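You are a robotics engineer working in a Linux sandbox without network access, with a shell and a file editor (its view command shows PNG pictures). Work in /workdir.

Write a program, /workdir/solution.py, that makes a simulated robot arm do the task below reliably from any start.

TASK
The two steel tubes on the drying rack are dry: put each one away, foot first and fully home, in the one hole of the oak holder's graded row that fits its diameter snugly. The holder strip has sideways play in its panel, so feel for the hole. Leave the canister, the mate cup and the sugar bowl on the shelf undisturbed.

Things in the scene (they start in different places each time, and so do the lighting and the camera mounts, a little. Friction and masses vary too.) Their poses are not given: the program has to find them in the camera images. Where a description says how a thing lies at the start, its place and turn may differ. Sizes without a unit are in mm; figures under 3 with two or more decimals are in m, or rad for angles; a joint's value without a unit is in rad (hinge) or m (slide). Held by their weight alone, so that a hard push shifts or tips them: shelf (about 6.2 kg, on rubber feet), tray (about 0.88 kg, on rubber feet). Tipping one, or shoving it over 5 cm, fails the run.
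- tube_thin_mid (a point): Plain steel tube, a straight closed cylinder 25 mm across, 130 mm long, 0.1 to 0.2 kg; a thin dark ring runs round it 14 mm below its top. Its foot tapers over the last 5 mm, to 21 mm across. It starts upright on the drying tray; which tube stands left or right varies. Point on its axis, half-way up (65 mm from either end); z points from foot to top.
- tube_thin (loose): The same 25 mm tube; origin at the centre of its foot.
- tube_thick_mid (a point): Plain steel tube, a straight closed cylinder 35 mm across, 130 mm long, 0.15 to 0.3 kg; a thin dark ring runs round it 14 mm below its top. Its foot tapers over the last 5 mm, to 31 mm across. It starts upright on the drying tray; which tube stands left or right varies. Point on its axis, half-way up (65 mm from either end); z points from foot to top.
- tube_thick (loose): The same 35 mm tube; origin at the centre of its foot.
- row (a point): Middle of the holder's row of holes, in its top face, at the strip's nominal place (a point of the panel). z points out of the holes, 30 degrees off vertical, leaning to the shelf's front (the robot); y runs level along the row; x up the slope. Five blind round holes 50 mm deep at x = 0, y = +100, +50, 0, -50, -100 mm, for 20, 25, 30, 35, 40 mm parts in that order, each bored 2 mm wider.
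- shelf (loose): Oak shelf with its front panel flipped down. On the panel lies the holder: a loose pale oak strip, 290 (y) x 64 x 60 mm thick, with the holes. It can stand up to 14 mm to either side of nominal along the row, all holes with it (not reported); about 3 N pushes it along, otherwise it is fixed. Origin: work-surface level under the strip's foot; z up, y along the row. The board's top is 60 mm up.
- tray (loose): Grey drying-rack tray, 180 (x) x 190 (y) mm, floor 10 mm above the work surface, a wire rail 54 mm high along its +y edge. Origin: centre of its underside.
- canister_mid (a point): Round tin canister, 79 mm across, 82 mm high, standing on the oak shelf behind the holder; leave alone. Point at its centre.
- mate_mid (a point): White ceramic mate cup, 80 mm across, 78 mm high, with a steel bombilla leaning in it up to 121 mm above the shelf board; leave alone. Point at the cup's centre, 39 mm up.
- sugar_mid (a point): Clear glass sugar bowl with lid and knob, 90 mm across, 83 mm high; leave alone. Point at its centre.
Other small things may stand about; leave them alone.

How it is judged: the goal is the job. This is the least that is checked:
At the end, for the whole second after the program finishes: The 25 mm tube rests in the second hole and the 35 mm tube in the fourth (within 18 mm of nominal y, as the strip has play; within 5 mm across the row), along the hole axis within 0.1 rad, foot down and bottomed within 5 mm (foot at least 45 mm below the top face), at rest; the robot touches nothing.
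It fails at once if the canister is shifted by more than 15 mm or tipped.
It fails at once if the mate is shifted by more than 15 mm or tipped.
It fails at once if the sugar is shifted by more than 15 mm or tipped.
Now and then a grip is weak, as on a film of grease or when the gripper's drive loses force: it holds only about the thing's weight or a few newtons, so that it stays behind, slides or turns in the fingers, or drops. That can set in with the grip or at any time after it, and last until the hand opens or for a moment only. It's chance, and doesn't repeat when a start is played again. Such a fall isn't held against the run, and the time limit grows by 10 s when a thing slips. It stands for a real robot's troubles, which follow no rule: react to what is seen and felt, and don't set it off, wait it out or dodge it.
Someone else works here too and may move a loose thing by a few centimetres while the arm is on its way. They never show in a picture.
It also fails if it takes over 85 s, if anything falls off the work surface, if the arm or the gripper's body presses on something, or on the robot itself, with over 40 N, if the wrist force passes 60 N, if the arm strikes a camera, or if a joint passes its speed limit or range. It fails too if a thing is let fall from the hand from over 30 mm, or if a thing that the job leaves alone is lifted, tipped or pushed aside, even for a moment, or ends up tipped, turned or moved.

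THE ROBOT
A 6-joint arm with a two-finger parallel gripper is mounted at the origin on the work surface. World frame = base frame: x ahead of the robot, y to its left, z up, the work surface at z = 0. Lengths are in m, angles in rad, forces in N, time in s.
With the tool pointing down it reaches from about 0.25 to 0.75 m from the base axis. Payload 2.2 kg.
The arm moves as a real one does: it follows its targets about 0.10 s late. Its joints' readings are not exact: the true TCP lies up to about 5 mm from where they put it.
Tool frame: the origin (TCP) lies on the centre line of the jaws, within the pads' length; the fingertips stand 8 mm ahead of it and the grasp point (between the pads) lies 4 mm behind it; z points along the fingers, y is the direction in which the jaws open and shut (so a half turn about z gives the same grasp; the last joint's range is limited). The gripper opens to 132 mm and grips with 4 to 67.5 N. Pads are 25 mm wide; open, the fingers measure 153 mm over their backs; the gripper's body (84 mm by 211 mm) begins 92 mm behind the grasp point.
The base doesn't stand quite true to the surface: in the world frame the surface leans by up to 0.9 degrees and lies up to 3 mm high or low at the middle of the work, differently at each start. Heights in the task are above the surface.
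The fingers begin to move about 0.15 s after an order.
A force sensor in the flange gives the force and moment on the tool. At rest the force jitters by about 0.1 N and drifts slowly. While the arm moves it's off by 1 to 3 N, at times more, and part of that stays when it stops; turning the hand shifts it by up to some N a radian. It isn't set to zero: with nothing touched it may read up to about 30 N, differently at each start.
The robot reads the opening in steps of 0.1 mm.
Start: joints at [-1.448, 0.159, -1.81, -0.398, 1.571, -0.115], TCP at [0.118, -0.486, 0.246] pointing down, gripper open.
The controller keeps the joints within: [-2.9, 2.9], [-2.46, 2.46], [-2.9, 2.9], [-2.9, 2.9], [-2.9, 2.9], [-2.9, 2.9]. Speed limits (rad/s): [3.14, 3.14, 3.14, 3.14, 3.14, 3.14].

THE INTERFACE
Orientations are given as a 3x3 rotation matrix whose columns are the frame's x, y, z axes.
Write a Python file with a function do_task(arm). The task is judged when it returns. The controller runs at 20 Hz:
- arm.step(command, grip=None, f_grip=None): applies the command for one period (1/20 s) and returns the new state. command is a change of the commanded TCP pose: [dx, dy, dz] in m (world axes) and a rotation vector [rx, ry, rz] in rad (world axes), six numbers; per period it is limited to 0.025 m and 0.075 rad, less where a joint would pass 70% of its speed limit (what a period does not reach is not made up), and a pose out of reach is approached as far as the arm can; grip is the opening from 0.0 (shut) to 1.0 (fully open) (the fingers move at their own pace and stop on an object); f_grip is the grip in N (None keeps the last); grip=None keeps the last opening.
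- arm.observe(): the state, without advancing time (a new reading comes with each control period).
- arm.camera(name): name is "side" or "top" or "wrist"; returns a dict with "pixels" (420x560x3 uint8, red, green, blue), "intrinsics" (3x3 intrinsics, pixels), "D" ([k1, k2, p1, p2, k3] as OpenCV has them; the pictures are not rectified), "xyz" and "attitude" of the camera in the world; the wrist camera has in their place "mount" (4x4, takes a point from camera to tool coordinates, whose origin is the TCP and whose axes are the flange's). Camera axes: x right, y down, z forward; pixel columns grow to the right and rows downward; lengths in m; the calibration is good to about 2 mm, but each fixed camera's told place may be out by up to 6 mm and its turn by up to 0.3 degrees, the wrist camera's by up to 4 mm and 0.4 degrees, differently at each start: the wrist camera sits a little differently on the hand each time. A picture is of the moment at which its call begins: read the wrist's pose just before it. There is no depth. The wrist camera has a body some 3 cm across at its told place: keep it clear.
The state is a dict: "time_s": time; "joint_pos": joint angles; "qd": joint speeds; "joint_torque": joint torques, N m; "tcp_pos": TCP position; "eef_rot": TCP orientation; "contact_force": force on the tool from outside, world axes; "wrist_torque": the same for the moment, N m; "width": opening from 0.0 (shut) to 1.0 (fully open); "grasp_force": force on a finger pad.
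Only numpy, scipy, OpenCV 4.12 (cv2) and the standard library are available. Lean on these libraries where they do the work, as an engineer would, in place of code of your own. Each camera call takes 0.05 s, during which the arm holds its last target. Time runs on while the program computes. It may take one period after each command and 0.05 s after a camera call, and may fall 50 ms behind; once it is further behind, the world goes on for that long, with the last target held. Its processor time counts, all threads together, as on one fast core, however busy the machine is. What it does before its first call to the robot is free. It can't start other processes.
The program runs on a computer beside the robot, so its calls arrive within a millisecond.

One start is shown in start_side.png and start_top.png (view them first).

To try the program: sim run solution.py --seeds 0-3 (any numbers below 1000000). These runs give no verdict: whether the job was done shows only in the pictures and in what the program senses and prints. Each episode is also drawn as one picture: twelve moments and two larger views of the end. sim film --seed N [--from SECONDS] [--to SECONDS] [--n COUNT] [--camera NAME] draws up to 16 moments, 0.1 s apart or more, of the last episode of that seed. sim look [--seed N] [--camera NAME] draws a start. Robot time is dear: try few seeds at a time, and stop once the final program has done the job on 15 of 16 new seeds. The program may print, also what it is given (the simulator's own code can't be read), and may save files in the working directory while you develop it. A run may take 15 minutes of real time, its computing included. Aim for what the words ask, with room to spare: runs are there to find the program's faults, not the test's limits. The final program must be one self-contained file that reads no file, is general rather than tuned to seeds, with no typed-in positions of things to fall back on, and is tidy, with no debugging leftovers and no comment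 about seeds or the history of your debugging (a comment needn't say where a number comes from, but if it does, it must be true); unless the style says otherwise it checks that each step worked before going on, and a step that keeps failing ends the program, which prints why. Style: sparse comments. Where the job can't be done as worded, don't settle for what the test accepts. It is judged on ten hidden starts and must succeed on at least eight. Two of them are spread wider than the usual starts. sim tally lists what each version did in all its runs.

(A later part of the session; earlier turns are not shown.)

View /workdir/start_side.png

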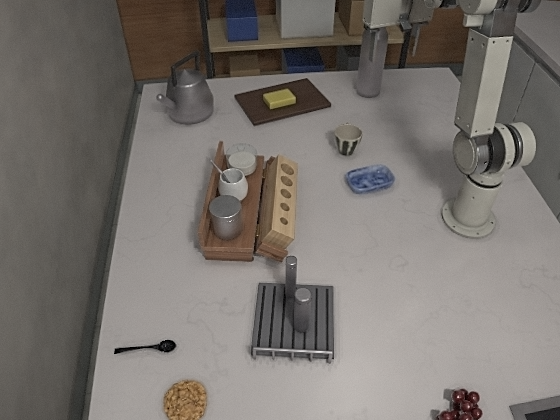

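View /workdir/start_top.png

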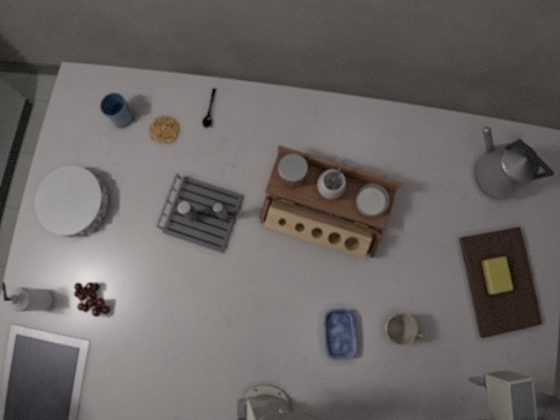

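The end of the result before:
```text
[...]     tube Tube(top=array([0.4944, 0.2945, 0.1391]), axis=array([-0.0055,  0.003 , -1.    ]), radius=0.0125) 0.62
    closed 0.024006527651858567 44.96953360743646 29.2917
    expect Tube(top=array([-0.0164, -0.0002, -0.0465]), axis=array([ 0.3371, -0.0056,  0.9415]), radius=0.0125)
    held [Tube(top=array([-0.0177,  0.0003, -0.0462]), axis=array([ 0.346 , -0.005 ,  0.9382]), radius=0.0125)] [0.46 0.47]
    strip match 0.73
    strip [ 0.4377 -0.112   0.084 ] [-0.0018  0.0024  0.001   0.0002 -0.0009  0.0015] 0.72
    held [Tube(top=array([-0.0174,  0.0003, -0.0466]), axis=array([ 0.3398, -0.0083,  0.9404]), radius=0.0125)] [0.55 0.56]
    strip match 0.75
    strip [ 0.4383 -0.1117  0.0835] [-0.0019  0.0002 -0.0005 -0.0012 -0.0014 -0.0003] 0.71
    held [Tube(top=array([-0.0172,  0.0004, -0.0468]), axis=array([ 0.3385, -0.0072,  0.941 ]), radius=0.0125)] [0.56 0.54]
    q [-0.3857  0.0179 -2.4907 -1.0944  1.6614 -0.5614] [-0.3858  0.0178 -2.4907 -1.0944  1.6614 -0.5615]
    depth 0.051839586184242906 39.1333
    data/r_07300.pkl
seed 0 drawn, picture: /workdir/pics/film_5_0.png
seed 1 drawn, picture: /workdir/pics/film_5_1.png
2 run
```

```bash
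cd /workdir; cat > show.py <<'E'
import sys,pickle,cv2,numpy as np
np.set_printoptions(precision=2,suppress=True,linewidth=160,threshold=100000)
I=[]
for f in sys.argv[1:]:
    P,L,G=pickle.load(open(f'data/r_{f}.pkl','rb'))[:3]
    for i,c in enumerate(P):
        if c['name']=='wrist' and i>3:
            im=c['pixels'][110:340,170:400,::-1].copy(); cv2.putText(im,f"{i} {c['s']['time_s']:.1f}",(2,14),0,.5,(0,255,255));I.append(im)
while len(I)%7: I.append(I[0]*0)
cv2.imwrite('m.png',np.vstack([np.hstack(I[k:k+7]) for k in range(0,len(I),7)]))
E
python3 show.py 04683 07300; python3 -c "
import pickle,numpy as np
np.set_printoptions(precision=2,suppress=True,linewidth=160,threshold=100000)
for f in ('04683','07300'):
  G=np.array(pickle.load(open(f'data/r_{f}.pkl','rb'))[2]);G[:,1]*=1e3;G=G[G[:,0]<25];print(G[:56:3]);print(G[56:])"
```

View /workdir/m.png

View /workdir/pics/film_5_1.png

```text
[[18.63  0.    0.    0.    0.   44.97]
 [18.78 -0.18  0.5  -0.1  -0.79 44.97]
 [18.93  1.6  -0.38  0.33 -0.22 44.97]
 [19.08  3.74 -0.01  0.12 -0.14 44.97]
 [19.23  5.66  0.67 -0.27 -1.32 44.97]
 [19.38  7.49  0.13 -0.96 -0.47 44.97]
 [19.53  9.3   0.29  0.2  -0.92 44.97]
 [19.68 11.11  0.92  0.11 -1.11 44.97]
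 [19.83 12.91  0.43 -0.15 -0.66 44.97]
 [19.98 14.72  0.87 -0.08 -0.37 44.97]
 [20.13 16.54  0.77 -0.25 -0.96 44.97]
 [20.23  1.3  -0.21 -0.66  0.8  44.97]
 [20.38  4.97 -0.52 -0.08  1.28 44.97]
 [20.53  8.82 -0.58  0.25  0.85 44.97]
 [20.68 12.56 -0.91 -0.26  0.78 44.97]
 [20.83 16.3   0.47 -0.28  1.17 44.97]
 [20.98 20.05  0.24 -0.84  1.14 44.97]
 [21.13 23.8  -0.16 -0.83  0.79 44.97]
 [21.28 27.55  0.27 -1.13 -0.15 44.97]]
[[ 21.38  30.05   0.36  -1.     0.74  44.97]
 [ 21.43  31.3   -0.36  -1.22   0.15  44.97]
 [ 21.48  32.55  -0.19  -1.63   0.5   44.97]
 [ 21.53  33.8   -0.13  -1.84   0.52  44.97]
 [ 21.58  35.05  -0.6   -1.54   0.78  44.97]
 [ 21.63  36.3   -0.98  -1.65   1.05  44.97]
 [ 21.68  37.55  -0.62  -1.52   0.64  44.97]
 [ 21.73  38.8   -0.38  -1.45   0.38  44.97]
 [ 21.78  40.04  -0.2   -1.02   0.04  44.97]
 [ 21.83  41.29   0.29  -0.99   0.43  44.97]
 [ 21.88  42.44  14.18  -4.28   1.67  44.98]
 [ 21.93  42.68  32.34 -14.21   1.16  44.98]
 [ 21.98  42.83  23.44  -9.47   1.23  44.98]
 [ 22.03  42.83  21.89  -8.8    1.1   44.98]]
[[18.69  0.    0.    0.    0.   45.  ]
 [18.84  0.08  0.16 -0.26  0.08 45.  ]
 [18.99  0.54  0.55  0.13  0.45 45.  ]
 [19.14  3.03  0.65 -0.16  0.38 45.  ]
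 [19.29  5.27 -0.19  0.49 -0.06 45.  ]
 [19.44  7.15  0.16  0.09  0.14 45.  ]
 [19.59  8.9   0.59 -0.32  0.25 45.  ]
 [19.74 10.62  0.94 -0.85  0.18 45.  ]
 [19.89 12.74  0.25 -0.23 -0.09 45.  ]
 [20.04 14.71  0.85 -0.39 -0.02 45.  ]
 [20.19 16.57  0.84 -0.15 -0.36 45.  ]
 [20.29  1.32 -0.38 -0.18  0.07 45.  ]
 [20.44  4.98 -0.98  0.66  0.17 45.  ]
 [20.59  8.83  0.65  0.94  0.93 45.  ]
 [20.74 12.37  0.99  1.64  0.06 45.  ]
 [20.89 16.13  0.19  2.46  0.61 45.  ]
 [21.04 19.92  1.11  3.47  0.33 45.  ]
 [21.19 23.81  0.02  5.15  0.55 45.  ]
 [21.34 27.63  1.27  5.12  1.35 45.  ]]
[[21.44 30.16  1.25  4.71  1.9  45.  ]
 [21.49 31.51  1.23  4.02  0.87 45.  ]
 [21.54 32.87  0.65  4.37  0.84 45.  ]
 [21.59 34.2   0.45  4.05  1.17 45.  ]
 [21.64 35.52  0.77  3.02  0.68 45.  ]
 [21.69 36.82  0.86  2.15  0.39 45.  ]
 [21.74 38.11  0.4   1.61  0.2  45.  ]
 [21.79 39.39 -0.42  2.28 -0.22 45.  ]
 [21.84 40.65  0.39  1.39 -0.54 45.  ]
 [21.89 41.88  0.46  0.    0.25 45.  ]
 [21.94 43.1  -0.19 -0.4   0.41 45.  ]
 [21.99 44.3  -0.48 -0.53  0.29 45.  ]
 [22.04 45.48 -0.53  0.25  0.24 45.  ]
 [22.09 46.63 -0.16  0.52 -0.14 45.  ]
 [22.14 47.79 -0.63  0.17 -0.19 45.  ]
 [22.19 48.89 -0.29  0.   -0.11 45.  ]
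 [22.24 49.85 -0.2   0.67  0.34 45.  ]
 [22.29 50.65  0.03  0.41  0.35 45.  ]]
```

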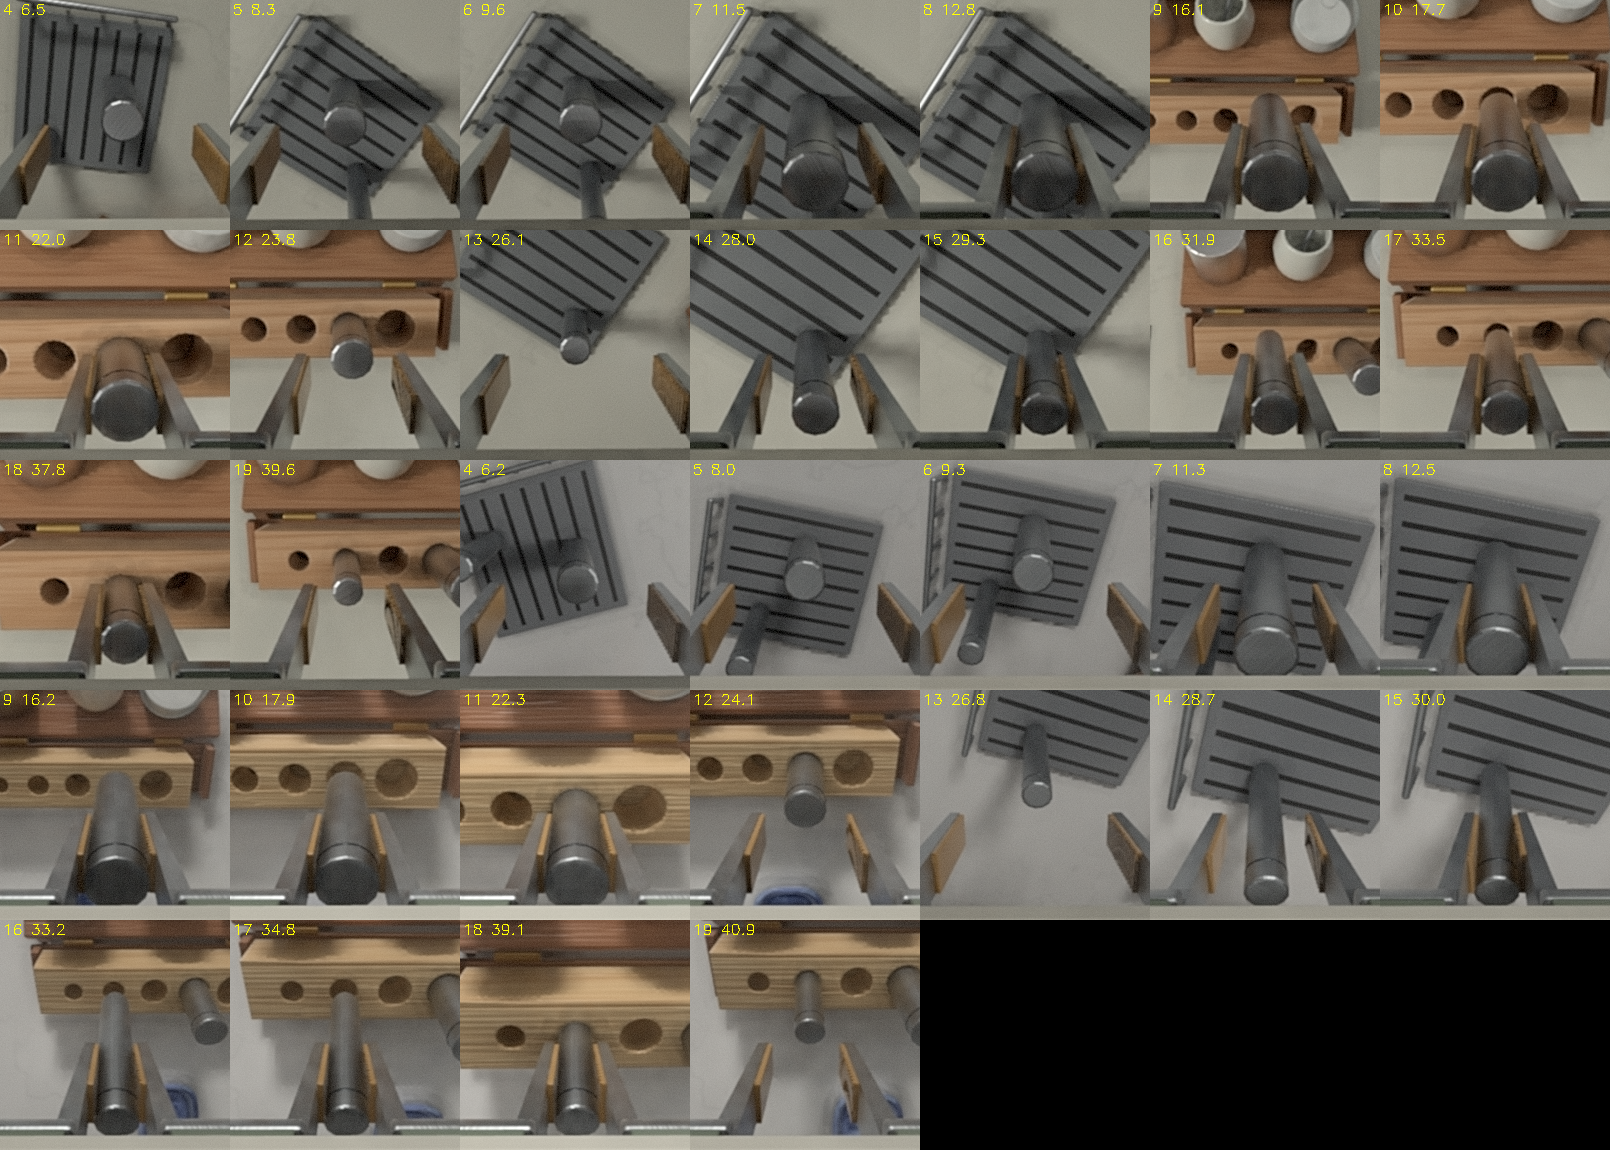

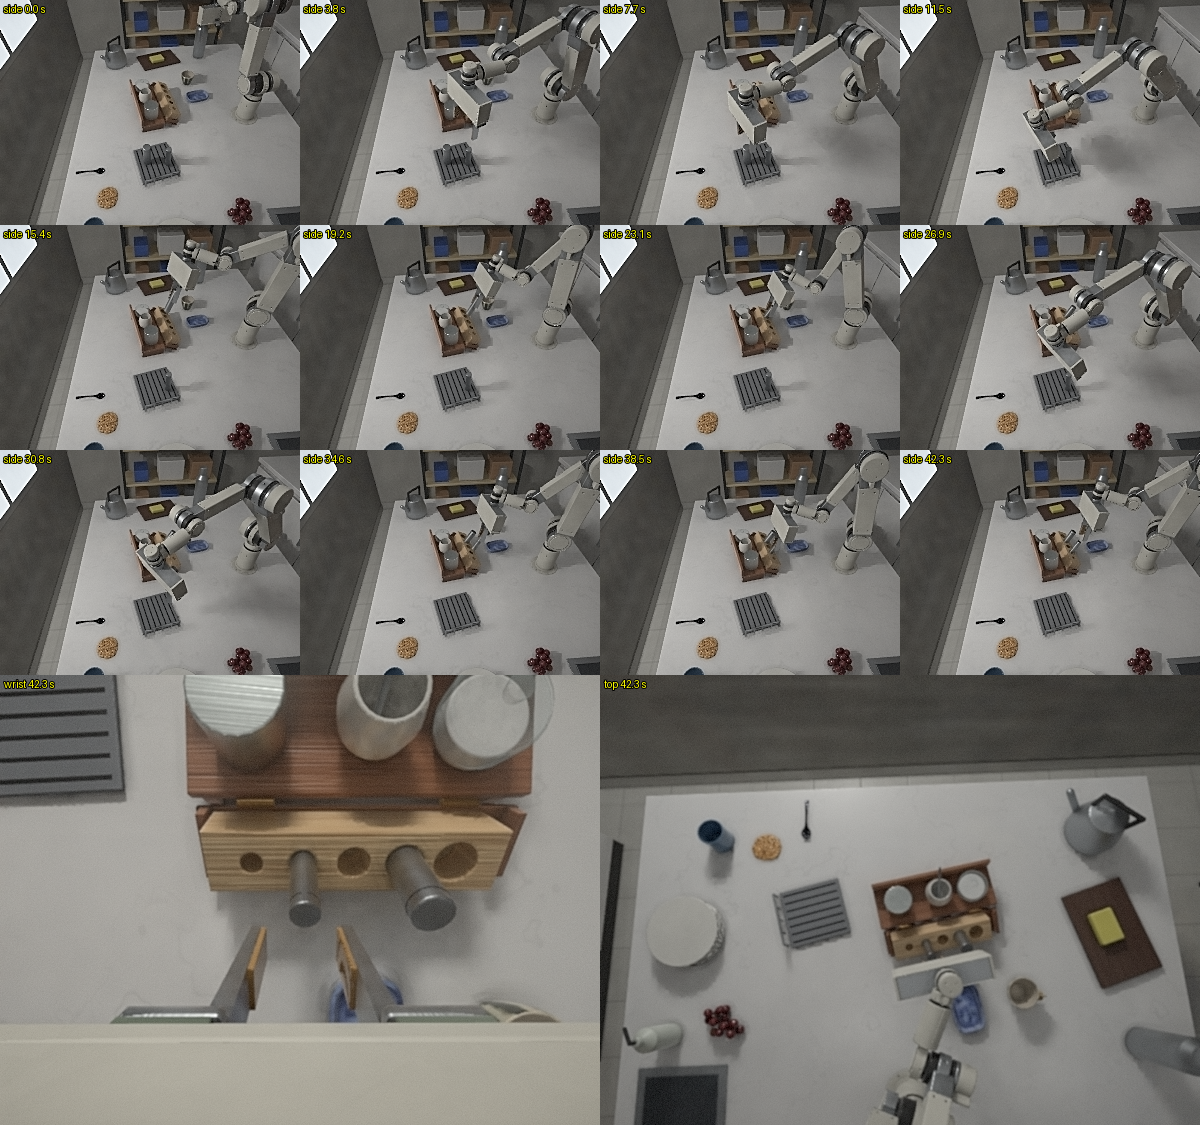

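```bash
cd /workdir; cat > tl.py <<'E'
from dev import *
import dev
def load(f):
    P=pickle.load(open(f'data/r_{f}.pkl','rb'))[0]
    V=[View(c,Pose(c['s']['tcp_pos'],c['s']['eef_rot'])) for c in P]
    for v,c in zip(V,P): v.raw=c['pixels']; v.s=c['s']; v.name=c['name']
    return V
def draw(v,o,k=5,w=80,h=160):
    uv=v.project(o[0]);c=np.clip(((uv.min(0)+uv.max(0))/2).astype(int)-(w//2,h//2),0,(560-w,420-h))
    im=cv2.resize(np.uint8(np.clip(v.raw*1.5,0,255))[c[1]:c[1]+h,c[0]:c[0]+w,::-1],None,fx=k,fy=k,interpolation=cv2.INTER_CUBIC)
    for p in (uv-c+.5)*k-.5: cv2.circle(im,tuple(np.int32(np.round(p))),1,(0,255,0),-1)
    return im
def sheet(I,n):
    while len(I)%n: I.append(I[0]*0)
    cv2.imwrite('m.png',np.vstack([np.hstack(I[k:k+n]) for k in range(0,len(I),n)]))
E
cat > t2.py <<'E'
from tl import *
I=[]
for f,ls in (('04683',(0,0)),('07300',(10,20))):
  V=load(f)
  for ids,r,l in (((8,10),.0175,ls[0]),((15,17),.0125,ls[1])):
    for i in ids:
      a=turn(np.radians(l)*EY)@EZ
      t=find_held(V[i],Tube(-.05*a+((-.0036,.0034,0) if f=='04683' else (-.0012,-.0011,0)),a,r)).moved(V[i].hand)
      I.append(draw(V[i],tube_outline(t,V[i].pose.p)))
sheet(I,4)
E
python3 t2.py
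```

View /workdir/m.png

```text
held [Tube(top=array([-0.0017,  0.003 , -0.0535]), axis=array([ 0.0032, -0.0028,  1.    ]), radius=0.0175)] [0.6  0.48]
held [Tube(top=array([-0.002 ,  0.003 , -0.0529]), axis=array([ 0.0074, -0.0046,  1.    ]), radius=0.0175)] [0.65 0.48]
held [Tube(top=array([-0.0032,  0.003 , -0.052 ]), axis=array([ 0.002 , -0.0005,  1.    ]), radius=0.0125)] [0.56 0.41]
held [Tube(top=array([-0.0025,  0.0031, -0.053 ]), axis=array([ 0.0025, -0.0071,  1.    ]), radius=0.0125)] [0.58 0.49]
held [Tube(top=array([-0.0109, -0.0016, -0.0483]), axis=array([0.1889, 0.0034, 0.982 ]), radius=0.0175)] [0.47 0.42]
held [Tube(top=array([-0.0058, -0.0002, -0.0456]), axis=array([ 0.1153, -0.0041,  0.9933]), radius=0.0175)] [0.43 0.51]
held [Tube(top=array([-0.0195, -0.001 , -0.0454]), axis=array([ 0.3519, -0.0036,  0.936 ]), radius=0.0125)] [0.46 0.45]
held [Tube(top=array([-0.0184, -0.0008, -0.0468]), axis=array([ 0.3383, -0.0058,  0.941 ]), radius=0.0125)] [0.56 0.56]
```

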